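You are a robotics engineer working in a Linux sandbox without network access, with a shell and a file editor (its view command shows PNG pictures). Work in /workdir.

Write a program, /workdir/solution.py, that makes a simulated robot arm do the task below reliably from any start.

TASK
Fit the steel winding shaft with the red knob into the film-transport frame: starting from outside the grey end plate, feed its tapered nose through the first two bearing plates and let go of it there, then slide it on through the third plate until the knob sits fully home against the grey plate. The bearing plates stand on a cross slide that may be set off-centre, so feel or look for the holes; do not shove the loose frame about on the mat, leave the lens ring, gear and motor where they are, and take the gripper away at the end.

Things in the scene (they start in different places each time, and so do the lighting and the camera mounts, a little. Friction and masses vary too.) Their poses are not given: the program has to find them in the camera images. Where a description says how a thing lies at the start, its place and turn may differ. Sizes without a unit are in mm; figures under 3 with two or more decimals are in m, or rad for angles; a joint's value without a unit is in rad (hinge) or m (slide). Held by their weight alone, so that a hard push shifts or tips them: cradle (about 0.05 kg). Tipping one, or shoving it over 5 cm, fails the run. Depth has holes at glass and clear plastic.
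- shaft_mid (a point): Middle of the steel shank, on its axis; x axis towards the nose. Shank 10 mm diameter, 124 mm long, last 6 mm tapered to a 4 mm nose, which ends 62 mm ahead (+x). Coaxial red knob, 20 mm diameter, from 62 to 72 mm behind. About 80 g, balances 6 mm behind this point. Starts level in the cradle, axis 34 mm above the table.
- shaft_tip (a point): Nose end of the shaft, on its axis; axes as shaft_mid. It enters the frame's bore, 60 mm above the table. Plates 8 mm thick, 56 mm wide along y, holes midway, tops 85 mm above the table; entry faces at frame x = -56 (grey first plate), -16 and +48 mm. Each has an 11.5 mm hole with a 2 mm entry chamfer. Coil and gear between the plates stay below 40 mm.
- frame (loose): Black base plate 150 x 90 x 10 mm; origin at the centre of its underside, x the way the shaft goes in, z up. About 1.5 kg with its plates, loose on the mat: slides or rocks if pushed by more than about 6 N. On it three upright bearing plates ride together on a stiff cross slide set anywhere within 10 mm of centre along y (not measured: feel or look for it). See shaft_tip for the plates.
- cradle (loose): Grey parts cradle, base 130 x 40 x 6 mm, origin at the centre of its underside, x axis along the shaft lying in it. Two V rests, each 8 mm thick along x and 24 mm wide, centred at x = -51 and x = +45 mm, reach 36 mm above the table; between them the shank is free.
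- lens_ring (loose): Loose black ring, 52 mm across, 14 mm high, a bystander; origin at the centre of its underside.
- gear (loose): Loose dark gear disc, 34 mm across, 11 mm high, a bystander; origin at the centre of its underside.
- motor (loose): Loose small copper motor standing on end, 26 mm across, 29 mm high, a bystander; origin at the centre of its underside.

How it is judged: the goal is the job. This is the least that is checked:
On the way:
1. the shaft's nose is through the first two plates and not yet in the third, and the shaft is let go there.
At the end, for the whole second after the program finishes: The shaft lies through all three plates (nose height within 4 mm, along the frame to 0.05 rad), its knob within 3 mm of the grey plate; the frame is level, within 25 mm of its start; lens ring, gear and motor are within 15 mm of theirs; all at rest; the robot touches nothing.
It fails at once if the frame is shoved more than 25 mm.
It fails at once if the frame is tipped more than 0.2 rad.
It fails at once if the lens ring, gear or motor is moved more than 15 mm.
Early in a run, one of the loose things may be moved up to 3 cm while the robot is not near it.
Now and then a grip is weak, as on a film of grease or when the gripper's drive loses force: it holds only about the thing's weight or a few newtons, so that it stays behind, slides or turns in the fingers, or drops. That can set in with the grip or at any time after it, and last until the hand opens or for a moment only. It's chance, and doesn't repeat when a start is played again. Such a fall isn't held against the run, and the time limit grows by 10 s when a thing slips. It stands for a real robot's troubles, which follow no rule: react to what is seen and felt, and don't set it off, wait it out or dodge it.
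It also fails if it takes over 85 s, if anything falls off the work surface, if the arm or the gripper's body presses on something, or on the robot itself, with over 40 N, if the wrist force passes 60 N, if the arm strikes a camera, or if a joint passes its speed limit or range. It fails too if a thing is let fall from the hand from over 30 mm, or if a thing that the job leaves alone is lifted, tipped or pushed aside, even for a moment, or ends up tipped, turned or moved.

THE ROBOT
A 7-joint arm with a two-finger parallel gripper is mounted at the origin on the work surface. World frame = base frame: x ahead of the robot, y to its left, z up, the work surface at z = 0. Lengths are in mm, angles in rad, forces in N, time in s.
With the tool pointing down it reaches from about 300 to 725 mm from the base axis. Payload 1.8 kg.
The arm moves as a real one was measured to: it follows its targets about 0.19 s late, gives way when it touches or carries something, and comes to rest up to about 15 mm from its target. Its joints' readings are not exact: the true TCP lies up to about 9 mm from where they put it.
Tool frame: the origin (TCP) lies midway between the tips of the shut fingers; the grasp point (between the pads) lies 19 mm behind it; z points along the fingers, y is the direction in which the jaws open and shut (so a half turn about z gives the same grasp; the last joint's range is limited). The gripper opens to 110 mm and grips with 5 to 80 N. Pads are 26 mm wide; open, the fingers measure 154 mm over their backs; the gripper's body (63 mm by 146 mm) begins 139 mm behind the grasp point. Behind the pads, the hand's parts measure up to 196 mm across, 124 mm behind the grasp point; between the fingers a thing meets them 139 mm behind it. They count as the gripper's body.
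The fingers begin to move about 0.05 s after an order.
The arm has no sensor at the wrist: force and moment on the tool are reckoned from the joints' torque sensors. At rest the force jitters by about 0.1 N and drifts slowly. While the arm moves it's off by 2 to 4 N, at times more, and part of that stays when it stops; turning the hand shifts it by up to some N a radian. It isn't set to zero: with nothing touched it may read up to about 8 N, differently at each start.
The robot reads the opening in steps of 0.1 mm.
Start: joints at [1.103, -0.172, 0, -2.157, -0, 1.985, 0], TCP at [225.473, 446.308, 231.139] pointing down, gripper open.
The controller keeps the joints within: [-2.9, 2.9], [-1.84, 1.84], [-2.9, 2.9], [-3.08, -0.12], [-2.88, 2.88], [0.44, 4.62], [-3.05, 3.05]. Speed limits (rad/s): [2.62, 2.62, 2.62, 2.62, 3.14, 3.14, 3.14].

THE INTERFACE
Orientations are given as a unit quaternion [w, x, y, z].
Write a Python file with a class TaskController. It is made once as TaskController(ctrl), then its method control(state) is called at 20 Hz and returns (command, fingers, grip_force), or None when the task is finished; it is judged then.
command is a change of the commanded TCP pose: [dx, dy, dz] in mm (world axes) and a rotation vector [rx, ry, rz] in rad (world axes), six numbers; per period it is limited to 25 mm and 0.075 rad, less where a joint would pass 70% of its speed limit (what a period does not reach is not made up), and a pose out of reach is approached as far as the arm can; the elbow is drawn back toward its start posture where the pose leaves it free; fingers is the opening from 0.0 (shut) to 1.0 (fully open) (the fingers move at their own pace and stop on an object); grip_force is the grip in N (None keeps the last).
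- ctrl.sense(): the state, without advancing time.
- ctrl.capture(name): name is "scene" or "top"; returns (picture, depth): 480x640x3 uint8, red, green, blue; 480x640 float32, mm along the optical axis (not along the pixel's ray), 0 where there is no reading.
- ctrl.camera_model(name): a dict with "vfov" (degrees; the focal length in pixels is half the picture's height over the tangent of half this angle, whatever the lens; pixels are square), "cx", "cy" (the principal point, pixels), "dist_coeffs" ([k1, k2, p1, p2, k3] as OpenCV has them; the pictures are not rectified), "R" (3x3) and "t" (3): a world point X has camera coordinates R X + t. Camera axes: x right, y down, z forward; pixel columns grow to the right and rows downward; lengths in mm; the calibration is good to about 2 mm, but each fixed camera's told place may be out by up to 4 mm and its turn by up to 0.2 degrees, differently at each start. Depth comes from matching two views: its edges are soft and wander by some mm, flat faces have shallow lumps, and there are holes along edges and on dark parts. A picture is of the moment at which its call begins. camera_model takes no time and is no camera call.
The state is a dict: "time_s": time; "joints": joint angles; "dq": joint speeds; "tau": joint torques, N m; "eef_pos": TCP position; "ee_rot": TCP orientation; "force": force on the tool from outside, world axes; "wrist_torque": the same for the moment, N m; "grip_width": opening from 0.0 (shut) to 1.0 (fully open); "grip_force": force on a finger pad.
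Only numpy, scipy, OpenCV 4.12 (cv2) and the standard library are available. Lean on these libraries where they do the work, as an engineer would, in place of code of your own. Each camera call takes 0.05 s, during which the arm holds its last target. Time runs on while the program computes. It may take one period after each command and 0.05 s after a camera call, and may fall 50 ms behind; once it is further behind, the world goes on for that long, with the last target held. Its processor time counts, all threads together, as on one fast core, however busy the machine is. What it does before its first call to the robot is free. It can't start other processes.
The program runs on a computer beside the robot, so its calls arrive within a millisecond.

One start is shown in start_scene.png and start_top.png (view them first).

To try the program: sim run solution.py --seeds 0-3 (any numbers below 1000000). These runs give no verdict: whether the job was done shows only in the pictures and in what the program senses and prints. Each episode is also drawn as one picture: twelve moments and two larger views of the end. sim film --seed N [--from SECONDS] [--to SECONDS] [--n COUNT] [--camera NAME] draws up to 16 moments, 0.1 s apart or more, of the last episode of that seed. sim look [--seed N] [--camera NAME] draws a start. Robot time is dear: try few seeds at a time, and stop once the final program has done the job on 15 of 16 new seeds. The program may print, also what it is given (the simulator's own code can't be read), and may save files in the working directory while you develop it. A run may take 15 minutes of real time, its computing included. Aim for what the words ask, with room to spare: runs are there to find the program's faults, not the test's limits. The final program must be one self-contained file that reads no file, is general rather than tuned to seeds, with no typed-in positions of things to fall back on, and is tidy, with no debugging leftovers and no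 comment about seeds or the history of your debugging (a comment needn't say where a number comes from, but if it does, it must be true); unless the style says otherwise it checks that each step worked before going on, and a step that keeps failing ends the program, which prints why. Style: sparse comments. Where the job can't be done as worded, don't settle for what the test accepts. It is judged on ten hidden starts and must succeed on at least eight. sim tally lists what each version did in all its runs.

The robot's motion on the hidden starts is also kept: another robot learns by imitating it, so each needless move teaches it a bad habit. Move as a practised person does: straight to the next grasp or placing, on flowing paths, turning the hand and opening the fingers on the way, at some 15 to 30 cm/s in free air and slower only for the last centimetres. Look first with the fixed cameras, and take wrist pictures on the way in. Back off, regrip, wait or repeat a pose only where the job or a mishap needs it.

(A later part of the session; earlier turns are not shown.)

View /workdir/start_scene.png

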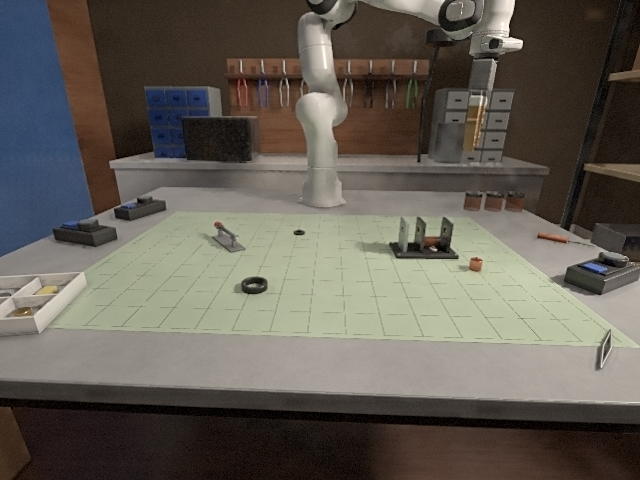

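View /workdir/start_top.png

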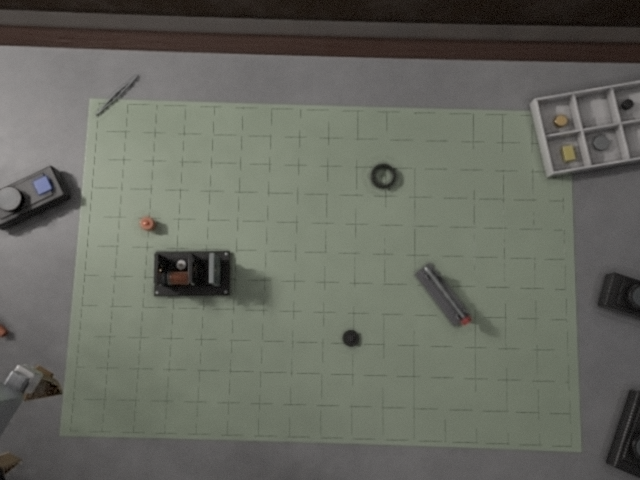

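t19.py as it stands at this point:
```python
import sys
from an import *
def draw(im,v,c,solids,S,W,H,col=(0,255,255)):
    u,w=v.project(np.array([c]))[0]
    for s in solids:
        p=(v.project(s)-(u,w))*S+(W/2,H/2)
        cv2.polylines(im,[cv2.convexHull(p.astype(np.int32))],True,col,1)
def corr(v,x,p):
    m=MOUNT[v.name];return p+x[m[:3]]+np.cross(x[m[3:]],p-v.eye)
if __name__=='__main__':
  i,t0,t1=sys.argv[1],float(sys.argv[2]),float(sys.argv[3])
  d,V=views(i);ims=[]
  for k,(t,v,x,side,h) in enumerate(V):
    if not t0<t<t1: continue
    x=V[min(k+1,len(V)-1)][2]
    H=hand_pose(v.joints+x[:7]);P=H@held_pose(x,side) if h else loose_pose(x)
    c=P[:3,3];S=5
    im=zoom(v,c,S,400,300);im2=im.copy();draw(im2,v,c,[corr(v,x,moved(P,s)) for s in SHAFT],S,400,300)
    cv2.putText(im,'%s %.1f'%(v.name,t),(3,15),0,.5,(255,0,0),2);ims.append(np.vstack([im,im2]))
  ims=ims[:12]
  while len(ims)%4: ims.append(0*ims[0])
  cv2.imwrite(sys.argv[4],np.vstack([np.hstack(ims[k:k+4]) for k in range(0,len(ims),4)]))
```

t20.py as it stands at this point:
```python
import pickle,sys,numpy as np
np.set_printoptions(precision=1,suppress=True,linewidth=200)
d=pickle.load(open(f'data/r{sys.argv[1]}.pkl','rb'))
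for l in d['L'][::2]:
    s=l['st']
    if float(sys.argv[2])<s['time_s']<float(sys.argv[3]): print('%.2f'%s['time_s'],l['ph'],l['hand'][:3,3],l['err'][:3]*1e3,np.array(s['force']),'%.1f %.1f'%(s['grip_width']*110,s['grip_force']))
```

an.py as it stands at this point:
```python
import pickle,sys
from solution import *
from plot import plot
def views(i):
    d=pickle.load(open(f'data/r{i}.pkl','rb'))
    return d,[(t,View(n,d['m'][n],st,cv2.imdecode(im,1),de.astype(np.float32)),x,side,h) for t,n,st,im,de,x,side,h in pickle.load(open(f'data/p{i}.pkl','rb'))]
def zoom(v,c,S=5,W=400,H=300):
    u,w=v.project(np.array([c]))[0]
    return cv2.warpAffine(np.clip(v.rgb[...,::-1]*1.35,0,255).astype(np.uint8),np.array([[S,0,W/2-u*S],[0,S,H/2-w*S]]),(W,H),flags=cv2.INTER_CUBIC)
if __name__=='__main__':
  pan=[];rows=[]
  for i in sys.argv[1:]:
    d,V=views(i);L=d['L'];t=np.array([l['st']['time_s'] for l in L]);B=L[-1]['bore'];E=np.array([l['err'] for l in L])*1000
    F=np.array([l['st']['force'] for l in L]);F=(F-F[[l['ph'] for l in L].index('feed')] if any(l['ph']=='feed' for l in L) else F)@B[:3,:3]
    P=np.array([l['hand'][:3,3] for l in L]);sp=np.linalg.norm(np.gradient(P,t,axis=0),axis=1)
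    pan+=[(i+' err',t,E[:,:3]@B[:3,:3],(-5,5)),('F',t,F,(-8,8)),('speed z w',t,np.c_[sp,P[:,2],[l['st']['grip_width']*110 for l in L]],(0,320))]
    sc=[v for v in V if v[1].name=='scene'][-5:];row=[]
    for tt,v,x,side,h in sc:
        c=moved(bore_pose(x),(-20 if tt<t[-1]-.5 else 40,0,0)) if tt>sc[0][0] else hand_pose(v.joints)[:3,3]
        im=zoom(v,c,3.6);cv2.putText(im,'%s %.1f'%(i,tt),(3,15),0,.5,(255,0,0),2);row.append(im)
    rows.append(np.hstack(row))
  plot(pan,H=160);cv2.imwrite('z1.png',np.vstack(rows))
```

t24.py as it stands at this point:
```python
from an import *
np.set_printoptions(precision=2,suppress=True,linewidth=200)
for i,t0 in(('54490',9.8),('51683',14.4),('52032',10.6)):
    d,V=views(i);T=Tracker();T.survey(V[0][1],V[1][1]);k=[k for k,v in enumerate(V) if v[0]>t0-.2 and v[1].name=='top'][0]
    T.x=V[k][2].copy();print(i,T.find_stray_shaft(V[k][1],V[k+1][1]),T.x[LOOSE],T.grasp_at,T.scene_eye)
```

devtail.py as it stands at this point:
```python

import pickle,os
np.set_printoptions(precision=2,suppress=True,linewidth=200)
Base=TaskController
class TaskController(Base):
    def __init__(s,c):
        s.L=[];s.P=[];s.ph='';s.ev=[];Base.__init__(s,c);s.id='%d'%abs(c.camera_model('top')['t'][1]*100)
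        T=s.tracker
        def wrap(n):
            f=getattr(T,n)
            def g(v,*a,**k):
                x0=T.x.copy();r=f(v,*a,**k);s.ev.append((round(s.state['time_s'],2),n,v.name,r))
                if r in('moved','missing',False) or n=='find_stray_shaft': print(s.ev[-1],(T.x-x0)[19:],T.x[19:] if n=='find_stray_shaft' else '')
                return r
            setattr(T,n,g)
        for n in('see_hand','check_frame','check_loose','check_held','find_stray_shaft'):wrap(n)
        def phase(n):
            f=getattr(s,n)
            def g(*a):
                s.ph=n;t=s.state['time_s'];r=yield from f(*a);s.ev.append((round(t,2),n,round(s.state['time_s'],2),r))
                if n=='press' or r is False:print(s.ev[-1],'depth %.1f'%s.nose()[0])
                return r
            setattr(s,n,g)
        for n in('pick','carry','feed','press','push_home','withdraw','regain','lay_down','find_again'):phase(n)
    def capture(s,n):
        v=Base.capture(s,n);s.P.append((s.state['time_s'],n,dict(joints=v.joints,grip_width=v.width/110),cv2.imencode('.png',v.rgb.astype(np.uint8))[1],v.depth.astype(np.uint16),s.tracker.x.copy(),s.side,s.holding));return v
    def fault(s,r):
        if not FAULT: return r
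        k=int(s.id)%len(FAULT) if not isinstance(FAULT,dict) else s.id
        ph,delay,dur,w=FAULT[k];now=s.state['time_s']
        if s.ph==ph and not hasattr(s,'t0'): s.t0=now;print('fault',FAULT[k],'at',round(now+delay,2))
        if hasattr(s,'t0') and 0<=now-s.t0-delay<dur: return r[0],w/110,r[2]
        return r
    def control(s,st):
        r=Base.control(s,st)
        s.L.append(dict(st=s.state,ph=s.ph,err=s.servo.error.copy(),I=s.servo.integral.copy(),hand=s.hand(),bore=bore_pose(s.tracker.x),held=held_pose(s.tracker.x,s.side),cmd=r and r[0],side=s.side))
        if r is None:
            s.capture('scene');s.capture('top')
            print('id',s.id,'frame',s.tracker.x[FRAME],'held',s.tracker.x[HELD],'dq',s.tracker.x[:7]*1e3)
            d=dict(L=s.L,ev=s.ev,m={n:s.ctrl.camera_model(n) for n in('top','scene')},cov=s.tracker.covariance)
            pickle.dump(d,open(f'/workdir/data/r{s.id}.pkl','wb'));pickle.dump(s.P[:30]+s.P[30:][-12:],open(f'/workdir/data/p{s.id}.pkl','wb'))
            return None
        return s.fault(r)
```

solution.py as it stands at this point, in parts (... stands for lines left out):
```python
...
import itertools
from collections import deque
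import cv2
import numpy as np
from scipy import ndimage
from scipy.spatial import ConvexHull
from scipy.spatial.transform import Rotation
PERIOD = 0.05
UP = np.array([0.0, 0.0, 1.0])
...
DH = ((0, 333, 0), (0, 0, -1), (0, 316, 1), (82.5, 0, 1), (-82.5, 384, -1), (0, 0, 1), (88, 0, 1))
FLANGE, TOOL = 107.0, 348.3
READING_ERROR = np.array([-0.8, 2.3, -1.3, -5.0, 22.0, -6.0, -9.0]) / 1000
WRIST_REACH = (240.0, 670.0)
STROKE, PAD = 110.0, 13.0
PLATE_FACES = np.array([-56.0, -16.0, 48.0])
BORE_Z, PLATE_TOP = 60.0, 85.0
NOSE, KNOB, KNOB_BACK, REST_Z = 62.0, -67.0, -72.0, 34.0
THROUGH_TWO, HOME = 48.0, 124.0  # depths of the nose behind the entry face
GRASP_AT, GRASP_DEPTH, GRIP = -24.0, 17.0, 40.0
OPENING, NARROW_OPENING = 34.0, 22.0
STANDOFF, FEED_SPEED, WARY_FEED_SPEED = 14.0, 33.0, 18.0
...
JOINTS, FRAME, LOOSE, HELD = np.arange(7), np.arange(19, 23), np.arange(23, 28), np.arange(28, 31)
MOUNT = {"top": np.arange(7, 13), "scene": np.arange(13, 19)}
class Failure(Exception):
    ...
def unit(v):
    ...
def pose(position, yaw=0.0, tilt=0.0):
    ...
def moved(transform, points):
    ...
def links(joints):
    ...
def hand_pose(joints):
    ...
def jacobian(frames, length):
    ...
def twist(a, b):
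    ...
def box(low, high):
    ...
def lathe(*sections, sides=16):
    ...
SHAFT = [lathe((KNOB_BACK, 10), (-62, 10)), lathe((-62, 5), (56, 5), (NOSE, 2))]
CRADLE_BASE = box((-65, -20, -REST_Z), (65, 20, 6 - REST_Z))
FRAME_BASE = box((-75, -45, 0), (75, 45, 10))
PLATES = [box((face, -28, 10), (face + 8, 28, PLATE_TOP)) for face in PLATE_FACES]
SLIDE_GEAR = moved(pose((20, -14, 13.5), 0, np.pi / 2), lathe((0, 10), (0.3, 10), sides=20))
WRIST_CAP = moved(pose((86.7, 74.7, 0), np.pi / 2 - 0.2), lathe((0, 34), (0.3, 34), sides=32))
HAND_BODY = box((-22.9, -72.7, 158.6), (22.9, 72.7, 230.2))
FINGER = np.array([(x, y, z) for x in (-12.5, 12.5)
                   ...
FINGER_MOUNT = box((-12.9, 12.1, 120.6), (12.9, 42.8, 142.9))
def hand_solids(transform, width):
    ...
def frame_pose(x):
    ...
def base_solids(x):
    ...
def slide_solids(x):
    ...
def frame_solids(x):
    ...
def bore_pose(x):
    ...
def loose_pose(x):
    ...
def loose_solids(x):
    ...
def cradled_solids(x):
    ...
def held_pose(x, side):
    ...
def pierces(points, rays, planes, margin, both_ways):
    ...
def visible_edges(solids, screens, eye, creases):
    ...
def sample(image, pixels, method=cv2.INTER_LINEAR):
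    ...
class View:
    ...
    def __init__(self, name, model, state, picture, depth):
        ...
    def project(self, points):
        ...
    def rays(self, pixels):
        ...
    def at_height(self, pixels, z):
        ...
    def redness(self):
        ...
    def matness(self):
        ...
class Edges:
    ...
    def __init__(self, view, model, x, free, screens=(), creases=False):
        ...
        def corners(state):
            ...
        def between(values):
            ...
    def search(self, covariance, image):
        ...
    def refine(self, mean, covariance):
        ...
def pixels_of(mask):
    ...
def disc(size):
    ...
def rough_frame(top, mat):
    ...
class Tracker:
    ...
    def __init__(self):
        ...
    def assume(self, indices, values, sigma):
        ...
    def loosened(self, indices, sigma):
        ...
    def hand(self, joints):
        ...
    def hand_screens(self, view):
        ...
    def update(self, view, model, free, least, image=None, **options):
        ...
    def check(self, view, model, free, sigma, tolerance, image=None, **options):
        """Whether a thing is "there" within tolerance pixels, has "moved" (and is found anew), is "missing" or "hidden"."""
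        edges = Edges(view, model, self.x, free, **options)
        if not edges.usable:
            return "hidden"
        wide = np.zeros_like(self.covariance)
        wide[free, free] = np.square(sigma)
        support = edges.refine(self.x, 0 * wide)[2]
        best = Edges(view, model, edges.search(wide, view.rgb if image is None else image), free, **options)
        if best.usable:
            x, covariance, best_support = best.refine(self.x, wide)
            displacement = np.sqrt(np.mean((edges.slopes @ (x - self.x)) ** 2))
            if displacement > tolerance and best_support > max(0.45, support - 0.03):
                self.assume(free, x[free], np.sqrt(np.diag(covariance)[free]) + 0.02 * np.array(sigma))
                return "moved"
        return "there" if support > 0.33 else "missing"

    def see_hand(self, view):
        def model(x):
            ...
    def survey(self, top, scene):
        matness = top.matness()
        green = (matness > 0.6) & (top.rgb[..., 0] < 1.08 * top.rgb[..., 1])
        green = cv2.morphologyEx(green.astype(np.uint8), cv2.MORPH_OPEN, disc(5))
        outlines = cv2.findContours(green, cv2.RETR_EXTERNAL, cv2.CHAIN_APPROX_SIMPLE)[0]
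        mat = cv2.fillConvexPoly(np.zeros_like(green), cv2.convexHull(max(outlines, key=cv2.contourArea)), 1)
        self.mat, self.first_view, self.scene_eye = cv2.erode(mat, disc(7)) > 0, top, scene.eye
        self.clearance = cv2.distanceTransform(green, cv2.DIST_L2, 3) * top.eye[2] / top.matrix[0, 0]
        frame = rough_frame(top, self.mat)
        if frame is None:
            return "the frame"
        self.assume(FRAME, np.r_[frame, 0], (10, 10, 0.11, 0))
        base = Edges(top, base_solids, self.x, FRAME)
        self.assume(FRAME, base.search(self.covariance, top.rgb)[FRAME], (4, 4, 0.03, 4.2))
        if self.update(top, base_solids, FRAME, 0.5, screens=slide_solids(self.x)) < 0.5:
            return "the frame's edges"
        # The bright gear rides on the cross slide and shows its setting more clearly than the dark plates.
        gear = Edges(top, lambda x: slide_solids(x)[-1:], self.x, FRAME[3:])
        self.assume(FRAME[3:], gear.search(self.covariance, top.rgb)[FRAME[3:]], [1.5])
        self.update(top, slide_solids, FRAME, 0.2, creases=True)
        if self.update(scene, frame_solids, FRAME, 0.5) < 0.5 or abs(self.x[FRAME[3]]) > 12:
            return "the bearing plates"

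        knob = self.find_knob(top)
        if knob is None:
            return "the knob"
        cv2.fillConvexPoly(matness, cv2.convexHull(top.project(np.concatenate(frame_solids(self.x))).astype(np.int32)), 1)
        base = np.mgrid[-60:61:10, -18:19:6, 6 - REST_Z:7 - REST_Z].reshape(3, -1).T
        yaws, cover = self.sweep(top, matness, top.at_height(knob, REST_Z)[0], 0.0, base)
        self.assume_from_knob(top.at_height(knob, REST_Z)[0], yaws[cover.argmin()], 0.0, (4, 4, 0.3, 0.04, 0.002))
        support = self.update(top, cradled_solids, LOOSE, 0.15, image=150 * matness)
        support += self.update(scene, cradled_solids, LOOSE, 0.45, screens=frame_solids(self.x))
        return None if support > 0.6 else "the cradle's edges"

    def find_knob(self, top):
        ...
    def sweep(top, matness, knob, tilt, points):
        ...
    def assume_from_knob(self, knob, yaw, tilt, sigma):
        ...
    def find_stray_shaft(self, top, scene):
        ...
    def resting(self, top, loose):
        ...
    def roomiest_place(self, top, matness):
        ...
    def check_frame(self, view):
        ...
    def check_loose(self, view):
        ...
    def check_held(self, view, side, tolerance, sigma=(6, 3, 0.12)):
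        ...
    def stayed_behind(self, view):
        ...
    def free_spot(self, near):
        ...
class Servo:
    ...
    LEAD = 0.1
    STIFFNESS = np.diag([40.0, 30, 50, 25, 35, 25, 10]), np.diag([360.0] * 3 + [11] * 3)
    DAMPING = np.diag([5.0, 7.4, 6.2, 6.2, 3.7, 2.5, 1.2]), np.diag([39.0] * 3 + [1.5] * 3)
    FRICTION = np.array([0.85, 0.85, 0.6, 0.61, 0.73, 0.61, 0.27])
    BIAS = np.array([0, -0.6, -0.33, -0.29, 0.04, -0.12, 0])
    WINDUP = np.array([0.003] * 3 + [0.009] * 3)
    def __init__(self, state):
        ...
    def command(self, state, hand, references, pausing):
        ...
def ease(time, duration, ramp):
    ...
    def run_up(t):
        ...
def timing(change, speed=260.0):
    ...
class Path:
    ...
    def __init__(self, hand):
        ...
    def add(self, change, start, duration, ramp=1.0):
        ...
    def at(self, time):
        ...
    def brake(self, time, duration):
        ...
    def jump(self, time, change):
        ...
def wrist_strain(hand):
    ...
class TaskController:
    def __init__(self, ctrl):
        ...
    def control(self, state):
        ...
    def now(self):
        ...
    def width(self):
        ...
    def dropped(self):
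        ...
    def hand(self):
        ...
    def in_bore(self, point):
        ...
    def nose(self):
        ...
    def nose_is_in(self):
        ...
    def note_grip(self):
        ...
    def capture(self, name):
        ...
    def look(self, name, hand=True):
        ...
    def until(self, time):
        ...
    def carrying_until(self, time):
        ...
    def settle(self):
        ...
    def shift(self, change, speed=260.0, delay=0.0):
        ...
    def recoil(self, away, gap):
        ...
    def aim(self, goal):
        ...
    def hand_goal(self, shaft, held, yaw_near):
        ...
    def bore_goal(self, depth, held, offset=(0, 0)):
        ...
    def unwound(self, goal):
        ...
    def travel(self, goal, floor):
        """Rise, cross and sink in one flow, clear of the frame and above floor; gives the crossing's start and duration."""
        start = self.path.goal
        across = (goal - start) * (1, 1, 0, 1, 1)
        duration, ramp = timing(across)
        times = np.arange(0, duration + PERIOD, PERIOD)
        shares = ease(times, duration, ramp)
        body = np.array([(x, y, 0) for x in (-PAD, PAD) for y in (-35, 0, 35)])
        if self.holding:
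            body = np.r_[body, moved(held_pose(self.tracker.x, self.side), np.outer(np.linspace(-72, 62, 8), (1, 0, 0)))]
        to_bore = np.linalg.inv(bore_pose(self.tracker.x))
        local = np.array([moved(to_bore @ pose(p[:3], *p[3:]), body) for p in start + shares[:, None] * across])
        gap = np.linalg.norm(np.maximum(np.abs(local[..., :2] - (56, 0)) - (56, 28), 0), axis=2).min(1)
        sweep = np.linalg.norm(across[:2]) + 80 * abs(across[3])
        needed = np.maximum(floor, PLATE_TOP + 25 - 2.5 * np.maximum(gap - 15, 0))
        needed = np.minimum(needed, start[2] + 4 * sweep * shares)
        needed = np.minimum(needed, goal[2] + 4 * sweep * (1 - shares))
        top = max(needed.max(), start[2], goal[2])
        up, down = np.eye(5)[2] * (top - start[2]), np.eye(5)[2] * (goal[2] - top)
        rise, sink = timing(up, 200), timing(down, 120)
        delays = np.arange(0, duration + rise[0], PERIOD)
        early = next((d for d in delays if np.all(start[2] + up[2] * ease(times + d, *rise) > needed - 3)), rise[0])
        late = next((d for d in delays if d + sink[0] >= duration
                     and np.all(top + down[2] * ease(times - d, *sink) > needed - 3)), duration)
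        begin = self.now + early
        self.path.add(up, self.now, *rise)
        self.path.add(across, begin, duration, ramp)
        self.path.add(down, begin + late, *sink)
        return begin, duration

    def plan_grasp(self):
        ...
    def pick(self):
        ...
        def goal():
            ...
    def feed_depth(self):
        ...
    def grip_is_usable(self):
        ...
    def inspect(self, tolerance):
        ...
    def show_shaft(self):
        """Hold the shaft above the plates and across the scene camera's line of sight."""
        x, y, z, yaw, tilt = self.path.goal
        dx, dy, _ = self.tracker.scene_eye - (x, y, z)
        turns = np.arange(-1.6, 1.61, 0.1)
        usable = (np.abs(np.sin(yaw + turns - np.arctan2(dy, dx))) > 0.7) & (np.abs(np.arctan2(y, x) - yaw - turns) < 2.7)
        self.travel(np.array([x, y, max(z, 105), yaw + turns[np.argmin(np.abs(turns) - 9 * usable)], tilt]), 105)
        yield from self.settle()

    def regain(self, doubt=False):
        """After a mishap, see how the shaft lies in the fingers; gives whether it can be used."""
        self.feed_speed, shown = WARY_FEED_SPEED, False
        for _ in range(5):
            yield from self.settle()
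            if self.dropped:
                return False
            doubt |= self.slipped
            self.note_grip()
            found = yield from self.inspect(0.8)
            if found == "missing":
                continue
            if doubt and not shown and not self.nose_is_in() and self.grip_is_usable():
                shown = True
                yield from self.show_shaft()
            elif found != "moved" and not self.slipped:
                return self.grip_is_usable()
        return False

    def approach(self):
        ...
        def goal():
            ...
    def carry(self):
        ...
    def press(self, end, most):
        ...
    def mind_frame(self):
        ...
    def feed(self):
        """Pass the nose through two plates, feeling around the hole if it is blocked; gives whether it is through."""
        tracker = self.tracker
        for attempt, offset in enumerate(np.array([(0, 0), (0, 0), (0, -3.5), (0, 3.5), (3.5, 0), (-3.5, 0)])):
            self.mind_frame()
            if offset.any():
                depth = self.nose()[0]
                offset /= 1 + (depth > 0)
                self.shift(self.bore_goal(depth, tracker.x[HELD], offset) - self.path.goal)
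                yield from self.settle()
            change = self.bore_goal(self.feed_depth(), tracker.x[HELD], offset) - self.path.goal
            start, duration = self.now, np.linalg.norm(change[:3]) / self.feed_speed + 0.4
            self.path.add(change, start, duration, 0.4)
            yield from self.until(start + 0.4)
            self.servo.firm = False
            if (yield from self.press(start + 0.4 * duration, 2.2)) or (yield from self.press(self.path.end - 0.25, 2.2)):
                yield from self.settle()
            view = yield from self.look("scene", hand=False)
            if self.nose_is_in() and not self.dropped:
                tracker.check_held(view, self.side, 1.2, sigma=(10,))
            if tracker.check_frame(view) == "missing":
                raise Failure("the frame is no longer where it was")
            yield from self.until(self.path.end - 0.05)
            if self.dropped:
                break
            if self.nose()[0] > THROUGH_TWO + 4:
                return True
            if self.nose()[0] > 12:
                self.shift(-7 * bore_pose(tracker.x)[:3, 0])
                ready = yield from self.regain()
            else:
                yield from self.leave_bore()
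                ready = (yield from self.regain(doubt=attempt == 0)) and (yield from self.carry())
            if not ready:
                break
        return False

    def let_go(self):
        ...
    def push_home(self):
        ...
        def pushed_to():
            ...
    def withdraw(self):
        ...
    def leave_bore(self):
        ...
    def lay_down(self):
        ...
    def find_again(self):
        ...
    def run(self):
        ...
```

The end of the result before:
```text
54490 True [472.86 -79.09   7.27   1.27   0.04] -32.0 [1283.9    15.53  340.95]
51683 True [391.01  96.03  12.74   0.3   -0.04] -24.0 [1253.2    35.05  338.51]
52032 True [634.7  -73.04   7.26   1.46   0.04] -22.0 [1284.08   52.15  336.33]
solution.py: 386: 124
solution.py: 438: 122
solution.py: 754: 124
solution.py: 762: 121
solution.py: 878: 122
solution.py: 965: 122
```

```bash
cd /workdir && python3 - <<'E'
s=open('solution.py').read()
def rep(a,b):
    global s
    assert s.count(a)==1,(s.count(a),a)
    s=s.replace(a,b)
rep(" and not self.nose_is_in() and self.grip_is_usable():"," and not self.nose_is_in():")
rep('''"""Whether a thing is "there" within tolerance pixels, has "moved" (and is found anew), is "missing" or "hidden"."""''','''"""Gives "there" (within tolerance pixels), "moved" (and found anew), "missing" or "hidden"."""''')
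rep('''        cv2.fillConvexPoly(matness, cv2.convexHull(top.project(np.concatenate(frame_solids(self.x))).astype(np.int32)), 1)
''','''        outline = cv2.convexHull(top.project(np.concatenate(frame_solids(self.x))).astype(np.int32))
        cv2.fillConvexPoly(matness, outline, 1)
''')
rep('"""Rise, cross and sink in one flow, clear of the frame and above floor; gives the crossing\'s start and duration."""','"""Rise, cross and sink in one flow, clear of frame and floor; gives the crossing\'s start and duration."""')
rep('''            body = np.r_[body, moved(held_pose(self.tracker.x, self.side), np.outer(np.linspace(-72, 62, 8), (1, 0, 0)))]
''','''            axis = np.linspace((KNOB_BACK, 0, 0), (NOSE, 0, 0), 8)
            body = np.r_[body, moved(held_pose(self.tracker.x, self.side), axis)]
''')
rep('''        usable = (np.abs(np.sin(yaw + turns - np.arctan2(dy, dx))) > 0.7) & (np.abs(np.arctan2(y, x) - yaw - turns) < 2.7)
''','''        usable = np.abs(np.sin(yaw + turns - np.arctan2(dy, dx))) > 0.7
        usable &= np.abs(np.arctan2(y, x) - yaw - turns) < 2.7
''')
rep('''            if (yield from self.press(start + 0.4 * duration, 2.2)) or (yield from self.press(self.path.end - 0.25, 2.2)):
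''','''            past_first, near_end = start + 0.4 * duration, self.path.end - 0.25
            if (yield from self.press(past_first, 2.2)) or (yield from self.press(near_end, 2.2)):
''')
open('solution.py','w').write(s)
s=open('devtail.py').read()
rep("def g(*a):\n                s.ph=n;t=s.state['time_s'];r=yield from f(*a);","def g(*a,**k):\n                s.ph=n;t=s.state['time_s'];r=yield from f(*a,**k);")
rep("'find_again'):phase","'find_again','show_shaft'):phase")
rep("        if hasattr(s,'t0') and 0<=","        if w<0:\n            if hasattr(s,'t0') and not hasattr(s,'did'): s.did=1;s.tracker.x[HELD[1]]+=w;s.aim(s.bore_goal(-STANDOFF,s.tracker.x[HELD]));s.tracker.check_held0=s.tracker.check_held;s.tracker.check_held=lambda *a,**k:s.tracker.check_held0(*a,**k) if s.feed_speed<30 else 'hidden'\n        elif hasattr(s,'t0') and 0<=")
open('devtail.py','w').write(s)
E
mk(){ (cat solution.py; echo "FAULT=$2"; cat devtail.py) > $1.py; }
mk f1 "[('carry',0.0,0,-8)]"; mk f3 "[('carry',1.1,0.25,10.2)]"; mk f4 "[('feed',1.0,0.2,10.5)]"; mk f2 "[('carry',1.0,0.5,9.5)]"
sim run f1.py --seeds 104 >o1 2>&1 & sim run f2.py --seeds 105 >o2 2>&1 & sim run f3.py --seeds 102 >o3 2>&1 & sim run f4.py --seeds 103 >o4 2>&1; wait; cat o1 o2 o3 o4; sim tally | tail -5
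```

```text
seed 104: ran (23.93 s, 0.13 s of it while the program computed)
  peaks (forces smoothed over 0.04 s; joint_speed as a share of its limit): {'wrist_N': 3.78, 'joint_speed': 0.3}
  printed:
    fault ('carry', 0.0, 0, -8) at 5.08
    (7.98, 'press', 8.38, True) depth -1.0
    (8.73, 'check_frame', 'scene', 'moved') [ 1.35  2.31 -0.    0.    0.    0.    0.    0.    0.    0.    0.    0.  ] 
    (9.78, 'check_held', 'scene', 'moved') [ 0.    0.    0.    0.    0.    0.    0.    0.    0.   -1.99  8.19  0.01] 
    (12.48, 'press', 14.13, False) depth 16.3
    (14.13, 'press', 16.88, False) depth 66.2
    (18.98, 'press', 20.23, False) depth 58.6
    (20.23, 'press', 20.83, True) depth 64.9
    Done: the knob was felt to meet the grey plate.
    id 53066 frame [524.65 190.04   1.21  -2.88] held [-25.37  17.55   0.02] dq [ 0.58  0.76 -1.33 -4.89 21.91 -6.08 -8.75]
seed 104 drawn, picture: /workdir/pics/film_34_104.png
1 run
seed 105: ran (40.33 s, 0.38 s of it while the program computed)
  peaks (forces smoothed over 0.04 s; joint_speed as a share of its limit): {'wrist_N': 6.59, 'joint_speed': 0.34}
  printed:
    fault ('carry', 1.0, 0.5, 9.5) at 6.42
    (7.22, 'check_held', 'scene', 'missing') [0. 0. 0. 0. 0. 0. 0. 0. 0. 0. 0. 0.] 
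    (6.57, 'regain', 7.27, False) depth -108.4
    (5.42, 'carry', 7.27, False) depth -108.4
    (10.47, 'see_hand', 'top', 0.0) [0. 0. 0. 0. 0. 0. 0. 0. 0. 0. 0. 0.] 
    (10.67, 'find_stray_shaft', 'top', np.True_) [  0.     0.     0.     0.   -49.52 121.18 -18.17   0.04  -0.09   0.     0.     0.  ] [587.8  201.85   0.65  -1.82 463.93 -89.11  15.74   0.88  -0.09 -23.79  17.33   0.  ]
    (12.72, 'check_loose', 'scene', 'moved') [ 0.    0.    0.    0.   20.33 -6.54  0.   -0.19  0.    0.    0.    0.  ] 
    (13.78, 'check_loose', 'scene', 'moved') [  0.     0.     0.     0.   -10.32  -6.38   0.    -0.06   0.     0.     0.     0.  ] 
    (10.67, 'pick', 16.88, False) depth -157.4
    (20.57, 'find_stray_shaft', 'top', np.True_) [  0.     0.     0.     0.   -11.23  17.78  -8.47   0.21   0.13   0.     0.     0.  ] [587.6  202.2    0.65  -1.83 462.7  -84.25   7.27   0.83   0.04 -23.79  17.33   0.  ]
    (21.57, 'check_loose', 'top', 'moved') [ 0.    0.    0.    0.   -4.51 -1.69  0.    0.    0.    0.    0.    0.  ] 
    (28.88, 'press', 30.48, False) depth 17.1
    (30.48, 'press', 33.23, False) depth 66.4
    (35.27, 'press', 36.52, False) depth 57.9
    (36.52, 'press', 37.17, True) depth 64.3
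    Done: the knob was felt to meet the grey plate.
    id 53828 frame [587.49 202.34   0.66  -1.84] held [-24.3    7.01  -0.  ] dq [ -3.46  -0.11   1.86  -6.31  26.28  -2.66 -13.66]
seed 105 drawn, picture: /workdir/pics/film_33_105.png
1 run
seed 102: ran (30.09 s, 0.29 s of it while the program computed)
  peaks (forces smoothed over 0.04 s; joint_speed as a share of its limit): {'wrist_N': 3.32, 'joint_speed': 0.49}
  printed:
    (1.56, 'see_hand', 'top', 0.0) [0. 0. 0. 0. 0. 0. 0. 0. 0. 0. 0. 0.] 
    fault ('carry', 1.1, 0.25, 10.2) at 6.16
    (6.31, 'regain', 6.81, False) depth 61.0
    (5.06, 'carry', 6.81, False) depth 61.0
    (9.76, 'see_hand', 'top', 0.0) [0. 0. 0. 0. 0. 0. 0. 0. 0. 0. 0. 0.] 
    (9.96, 'find_stray_shaft', 'top', np.True_) [  0.     0.     0.     0.   -39.4   46.49 -26.69  -0.45   0.04   0.     0.     0.  ] [457.21  26.69  -0.01   4.1  465.61 -76.81   7.27   1.24   0.04 -24.07  17.33  -0.05]
    (18.79, 'press', 20.39, False) depth 15.7
    (20.39, 'press', 23.04, False) depth 63.0
    (25.14, 'press', 26.44, False) depth 56.3
    (26.44, 'press', 26.99, True) depth 61.5
    Done: the knob was felt to meet the grey plate.
    id 54490 frame [457.41  26.77  -0.01   4.13] held [-24.17   6.4   -0.05] dq [ -1.39   2.52  -0.45  -3.08  23.2  -11.4  -11.76]
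seed 102 drawn, picture: /workdir/pics/film_35_102.png
1 run
seed 103: ran (33.26 s, 0.26 s of it while the program computed)
  peaks (forces smoothed over 0.04 s; joint_speed as a share of its limit): {'wrist_N': 2.91, 'joint_speed': 0.38}
  printed:
    fault ('feed', 1.0, 0.2, 10.5) at 9.7
    (9.1, 'press', 9.85, False) depth 13.7
    (9.85, 'press', 10.1, True) depth 22.9
    (8.7, 'feed', 10.45, False) depth 21.3
    (13.95, 'find_stray_shaft', 'top', np.True_) [  0.     0.     0.     0.   -97.27 413.31 -21.1   -0.33  -0.04   0.     0.     0.  ] [511.73 124.05   0.33   7.89 391.4   93.88  12.73   0.27  -0.04 -23.37  17.21   0.  ]
    (14.91, 'check_loose', 'top', 'moved') [ 0.    0.    0.    0.    1.34 -1.41  0.    0.03  0.    0.    0.    0.  ] 
    (21.96, 'press', 23.56, False) depth 15.7
    (23.56, 'press', 26.31, False) depth 66.0
    (28.36, 'press', 29.61, False) depth 57.7
    (29.61, 'press', 30.16, True) depth 62.9
    Done: the knob was felt to meet the grey plate.
    id 51683 frame [511.77 124.06   0.33   7.9 ] held [-23.99  10.51  -0.  ] dq [ 1.29  2.37 -1.91 -4.83 25.26 -5.84 -6.  ]
seed 103 drawn, picture: /workdir/pics/film_36_103.png
1 run
version 11, f1.py: 1 runs, on seeds 104; peak wrist force 4 N, highest fall 0 mm, largest shift of a thing to be left alone 2 mm
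version 12, f3.py: 1 runs, on seeds 102; peak wrist force 3 N, highest fall 59 mm, largest shift of a thing to be left alone 4 mm
version 13, f4.py: 1 runs, on seeds 103; peak wrist force 3 N, highest fall 10 mm, largest shift of a thing to be left alone 1 mm
version 14, f2.py: 1 runs, on seeds 105; peak wrist force 7 N, highest fall 22 mm, largest shift of a thing to be left alone 1 mm
The program as it stands hasn't run.
```

```bash
cd /workdir && export OMP_NUM_THREADS=1; python3 t19.py 53828 7 21 z.png; python3 t20.py 53828 6.3 7.6
```

View /workdir/z.png

```text
6.37 carry [ 496.1 -186.7   85. ] [-1.9 -2.2 -1.9] [ 1.9 -0.5  1.7] 6.3 40.0
6.52 carry [ 490.4 -154.5   90.3] [ 0.8 -2.1 -0.2] [ 2.1 -0.6  0. ] 6.3 40.0
6.62 regain [ 486.9 -130.6   91.4] [ 1.9 -0.9  0. ] [ 3.3 -2.4  1.9] 9.2 1.2
6.72 regain [ 483.8 -105.3   91.6] [ 2.6 -0.7 -0.2] [ 2.9 -0.4  0.9] 9.5 0.6
6.82 regain [482.8 -80.9  92.1] [ 1.5 -3.3 -0.7] [2.5 1.8 1.2] 9.5 0.7
6.92 regain [482.1 -68.   92.5] [ 1.  -3.2 -1.1] [2.2 3.9 0.7] 9.5 0.6
7.02 regain [481.4 -69.1  92.6] [ 1.4  1.9 -1.1] [2.3 1.7 0.6] 3.9 0.0
7.17 regain [481.4 -73.7  92.7] [ 1.3  6.7 -1.2] [ 1.5 -0.5  2.2] 0.4 0.0
7.27 find_again [481.8 -70.1  92.3] [ 0.9  3.1 -0.9] [ 1.  -0.6  1.8] 0.4 0.0
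7.37 find_again [482.1 -67.1  92. ] [ 0.6  0.1 -0.6] [ 1.3 -0.4  2.2] 9.5 0.0
7.47 find_again [481.9 -67.6  91.7] [ 0.9  0.7 -0.2] [ 1.8 -1.5  2.6] 30.5 0.0
```

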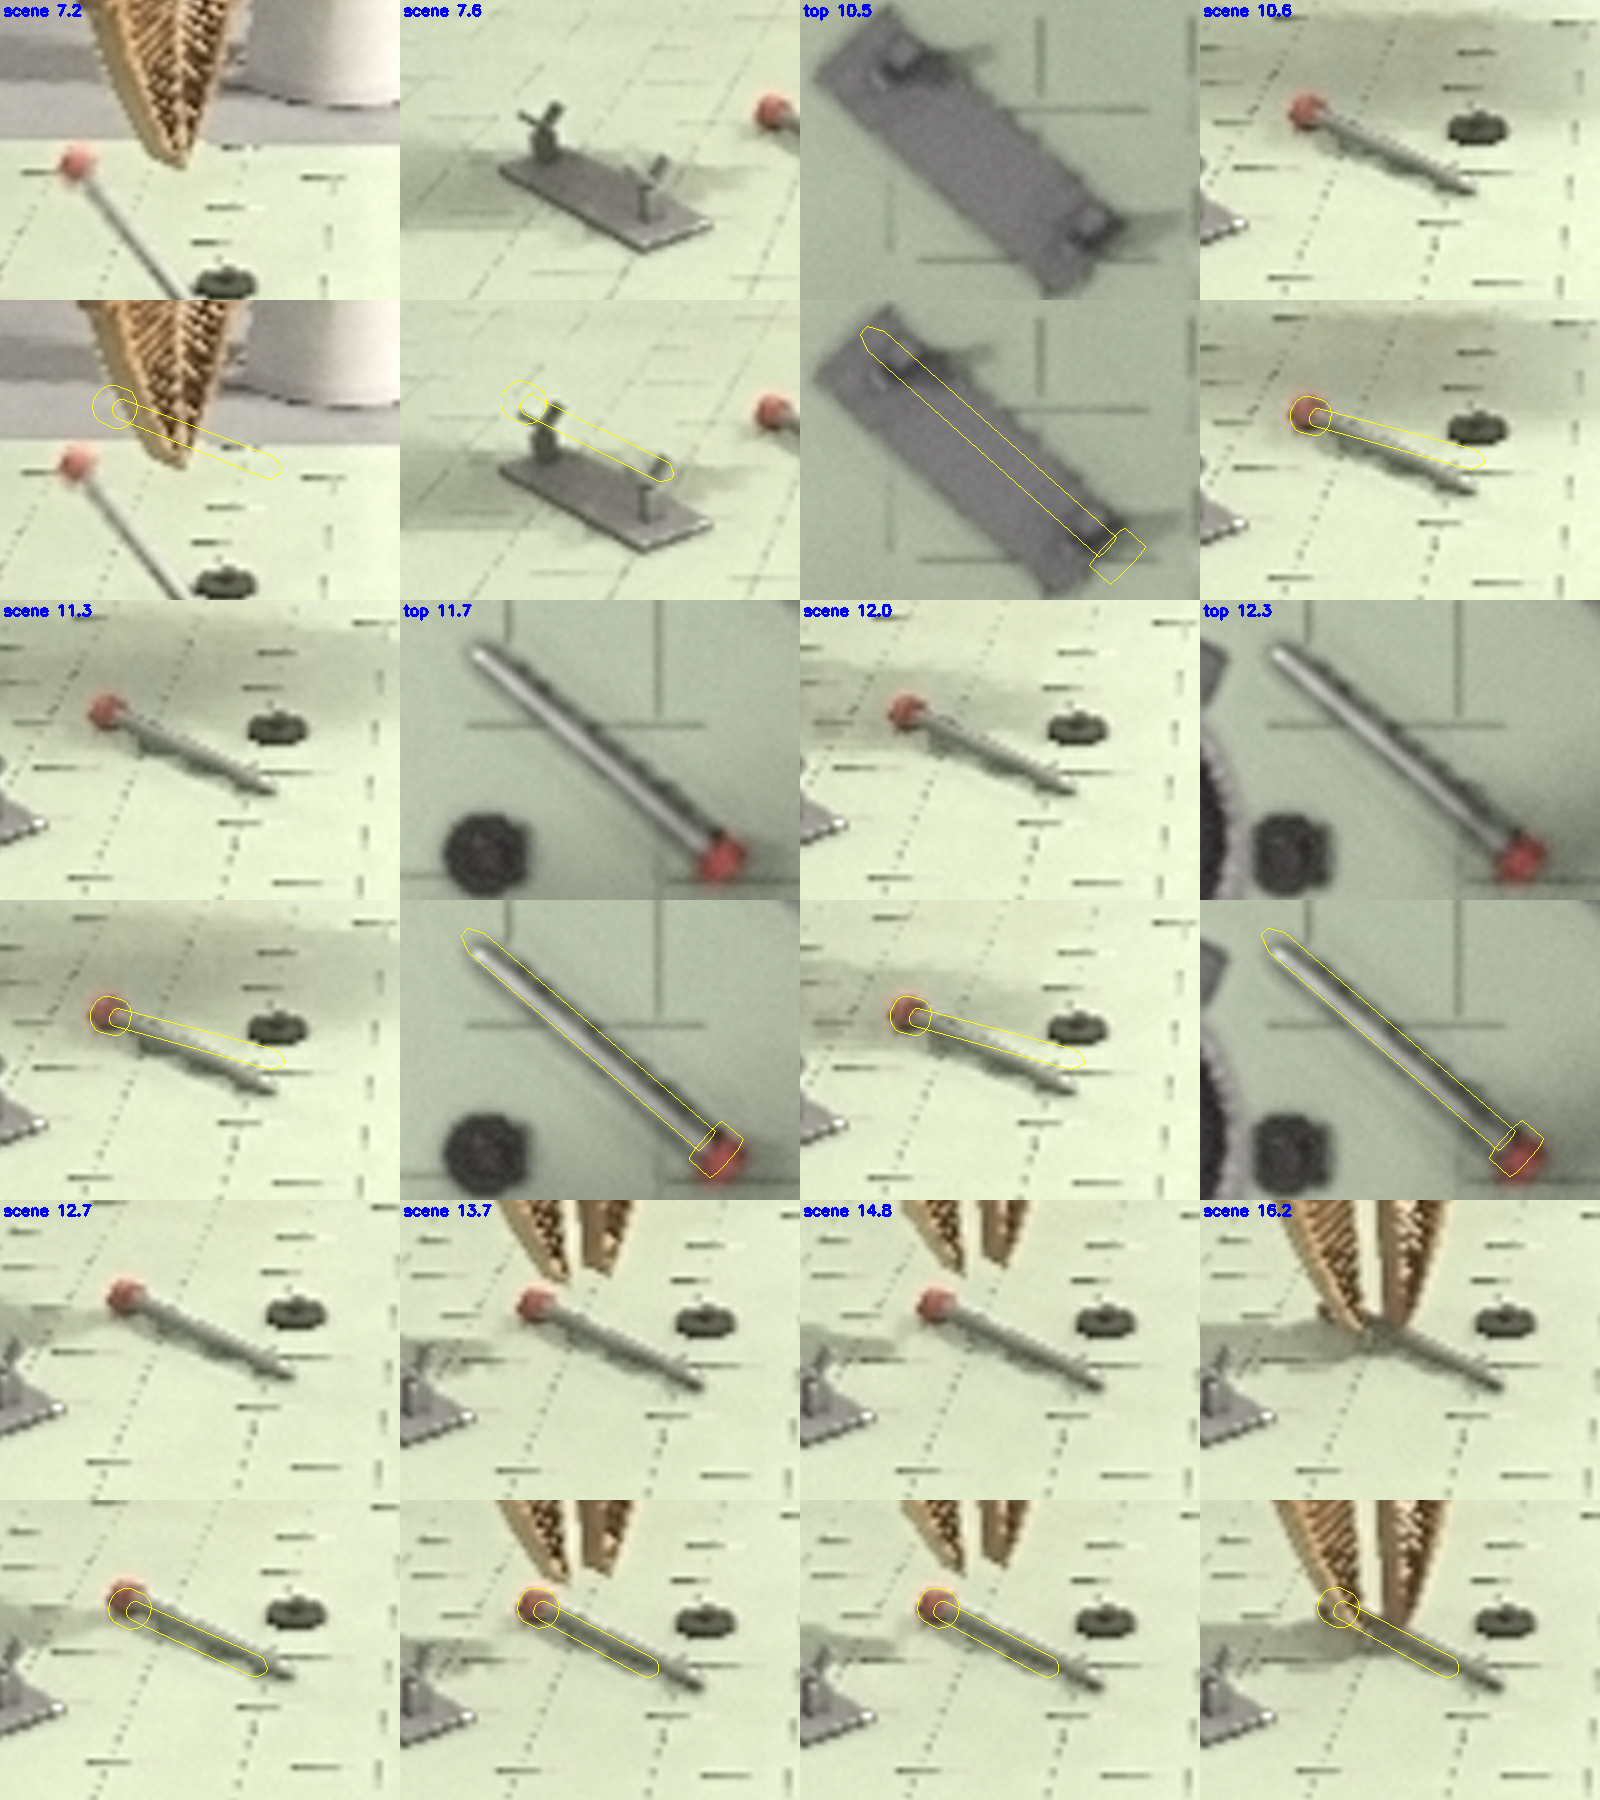

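```bash
cd /workdir && cat > t24.py <<'E'
from an import *
from t19 import draw,corr
np.set_printoptions(precision=2,suppress=True,linewidth=200)
ims=[]
for i in('54490','51683','52032','53828'):
  d,V=views(i)
  for e in [e for e in d['ev'] if e[1]=='find_stray_shaft']:
    T=Tracker();T.survey(V[0][1],V[1][1]);k=[k for k,v in enumerate(V) if v[0]>e[0]-.35 and v[1].name=='top'][0]
    T.x=V[k][2].copy();u=T.update
    def up(v,*a,**kw):
        r=u(v,*a,**kw);print('   ',v.name,'%.2f'%r,T.x[LOOSE],end='\n' if v.name=='scene' else '');return r
    T.update=up
    print(i,T.find_stray_shaft(V[k][1],V[k+1][1]),T.x[LOOSE],T.grasp_at)
    col=[]
    for v in(V[k][1],V[k+1][1]):
        c=T.x[LOOSE[:3]];im=zoom(v,c,4,320,300);draw(im,v,c,[corr(v,T.x,s) for s in loose_solids(T.x)],4,320,300);col.append(im)
    v=V[k][1];v.rgb=np.dstack([v.matness()*180]*3);im=zoom(v,c,4,320,300);draw(im,v,c,[corr(v,T.x,s) for s in loose_solids(T.x)],4,320,300);col.append(im)
    ims.append(np.vstack(col))
cv2.imwrite('z.png',np.hstack(ims))
E
OMP_NUM_THREADS=1 python3 t24.py
```

View /workdir/z.png

```text
    top 0.65 [466.14 -75.93   7.33   1.24   0.04]    scene 0.87 [466.19 -75.99   6.43   1.24   0.05]
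    top 0.22 [488.63 -89.71   7.25   0.81   0.04]    scene 0.44 [488.46 -89.41   8.95   0.81   0.01]
    top 0.68 [464.22 -75.45  15.48   1.25  -0.08]    scene 0.63 [464.12 -75.25  15.99   1.25  -0.07]
    top 0.22 [488.38 -89.7   15.31   0.82  -0.08]    scene 0.65 [488.17 -89.43  16.9    0.82  -0.11]
    top 0.67 [463.59 -75.75  23.03   1.26  -0.19]    scene 0.46 [463.61 -75.53  22.04   1.26  -0.19]
    top 0.21 [486.39 -88.88  22.93   0.84  -0.19]    scene 0.58 [486.18 -88.61  24.68   0.84  -0.21]
    top 0.66 [460.33 -79.29  37.1    1.28  -0.41]    scene 0.30 [460.43 -78.78  35.36   1.28  -0.41]
    top 0.24 [481.77 -91.92  36.9    0.87  -0.4 ]    scene 0.45 [481.92 -91.75  35.53   0.87  -0.39]
54490 True [466.12 -75.91   7.27   1.24   0.04] -24.0
    top 0.52 [391.    95.62   7.28   0.28   0.04]    scene 0.52 [390.91  95.47   7.09   0.28   0.03]
    top 0.13 [277.93  30.89   7.26  -2.38   0.04]    scene 0.19 [277.93  30.89   7.26  -2.38   0.04]
    top 0.45 [391.16  94.98  15.38   0.3   -0.08]    scene 0.98 [391.13  94.73  14.25   0.3   -0.07]
    top 0.11 [279.74  29.45  15.41  -2.36  -0.08]    scene 0.19 [279.74  29.45  15.41  -2.36  -0.08]
    top 0.51 [390.25  94.63  22.85   0.26  -0.19]    scene 0.44 [390.15  94.46  22.59   0.27  -0.2 ]
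    top 0.10 [281.19  31.17  23.    -2.37  -0.2 ]    scene 0.18 [281.19  31.17  23.    -2.37  -0.2 ]
    top 0.47 [386.05  92.54  36.94   0.28  -0.41]    scene 0.54 [386.05  92.52  36.7    0.28  -0.41]
    top 0.11 [284.88  34.11  37.    -2.36  -0.41]    scene 0.14 [284.88  34.11  37.    -2.36  -0.41]
51683 True [391.22  94.88  12.72   0.3   -0.04] -24.0
    top 0.82 [634.75 -73.34   6.95   1.46   0.04]    scene 0.56 [635.39 -73.69   4.13   1.47  -0.01]
    top 0.20 [681.2  -99.04   7.12   0.68   0.04]    scene 0.26 [681.2  -99.04   7.12   0.68   0.04]
    top 0.83 [632.58 -73.05  15.11   1.49  -0.08]    scene 0.41 [633.13 -73.33  12.23   1.49  -0.08]
    top 0.24 [679.59 -96.76  15.25   0.73  -0.08]    scene 0.34 [679.78 -96.7   14.25   0.74  -0.14]
    top 0.83 [630.32 -73.62  22.7    1.51  -0.2 ]    scene 0.22 [630.32 -73.62  22.7    1.51  -0.2 ]
    top 0.23 [677.13 -95.88  22.86   0.75  -0.19]    scene 0.47 [676.33 -95.72  24.59   0.78  -0.28]
    top 0.77 [626.85 -79.02  36.76   1.57  -0.41]    scene 0.20 [626.85 -79.02  36.76   1.57  -0.41]
    top 0.25 [671.04 -96.87  36.8    0.82  -0.41]    scene 0.33 [671.23 -97.14  33.55   0.84  -0.45]
52032 True [634.7  -73.04   7.26   1.46   0.04] -22.0
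    top 0.71 [462.67 -86.3    7.27   0.86   0.04]    scene 0.55 [462.74 -86.66   6.     0.86   0.03]
    top 0.20 [425.24 -69.69   7.38   1.61   0.04]    scene 0.42 [425.22 -69.55   6.92   1.61   0.02]
    top 0.59 [464.18 -87.49  15.59   0.87  -0.08]    scene 0.69 [464.11 -87.62  16.16   0.88  -0.08]
    top 0.11 [ 474.73 -179.48   15.45   -0.78   -0.08]    scene 0.30 [ 474.73 -179.48   15.45   -0.78   -0.08]
    top 0.54 [462.97 -88.11  23.12   0.89  -0.19]    scene 0.48 [463.1  -88.14  22.22   0.89  -0.17]
    top 0.14 [ 470.13 -179.37   22.91   -0.68   -0.19]    scene 0.38 [ 470.58 -179.68   21.32   -0.68   -0.17]
    top 0.56 [459.14 -89.22  37.13   0.92  -0.42]    scene 0.38 [459.44 -89.25  35.08   0.91  -0.37]
    top 0.17 [423.62 -75.14  37.12   1.65  -0.41]    scene 0.20 [423.62 -75.14  37.12   1.65  -0.41]
53828 True [464.09 -87.72  15.75   0.88  -0.09] -24.0
    top 0.53 [461.94 -83.74   7.43   0.83   0.04]    scene 0.72 [462.03 -83.91   5.89   0.83   0.04]
    top 0.14 [424.21 -63.29   7.32   1.57   0.04]    scene 0.38 [424.17 -63.04   7.23   1.57   0.03]
    top 0.55 [461.06 -83.87  15.51   0.85  -0.08]    scene 0.58 [461.06 -84.    15.26   0.85  -0.08]
    top 0.16 [423.78 -63.59  15.42   1.59  -0.08]    scene 0.19 [423.78 -63.59  15.42   1.59  -0.08]
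    top 0.57 [458.97 -83.57  23.14   0.86  -0.19]    scene 0.46 [459.08 -83.69  21.79   0.86  -0.19]
    top 0.15 [423.47 -66.12  23.06   1.59  -0.19]    scene 0.25 [423.47 -66.12  23.06   1.59  -0.19]
    top 0.59 [456.08 -85.58  37.1    0.89  -0.41]    scene 0.32 [455.94 -85.65  37.58   0.9   -0.43]
    top 0.16 [421.6  -70.4   37.14   1.61  -0.41]    scene 0.31 [421.65 -69.85  36.49   1.6   -0.37]
53828 True [461.96 -83.73   7.27   0.83   0.04] -24.0
```

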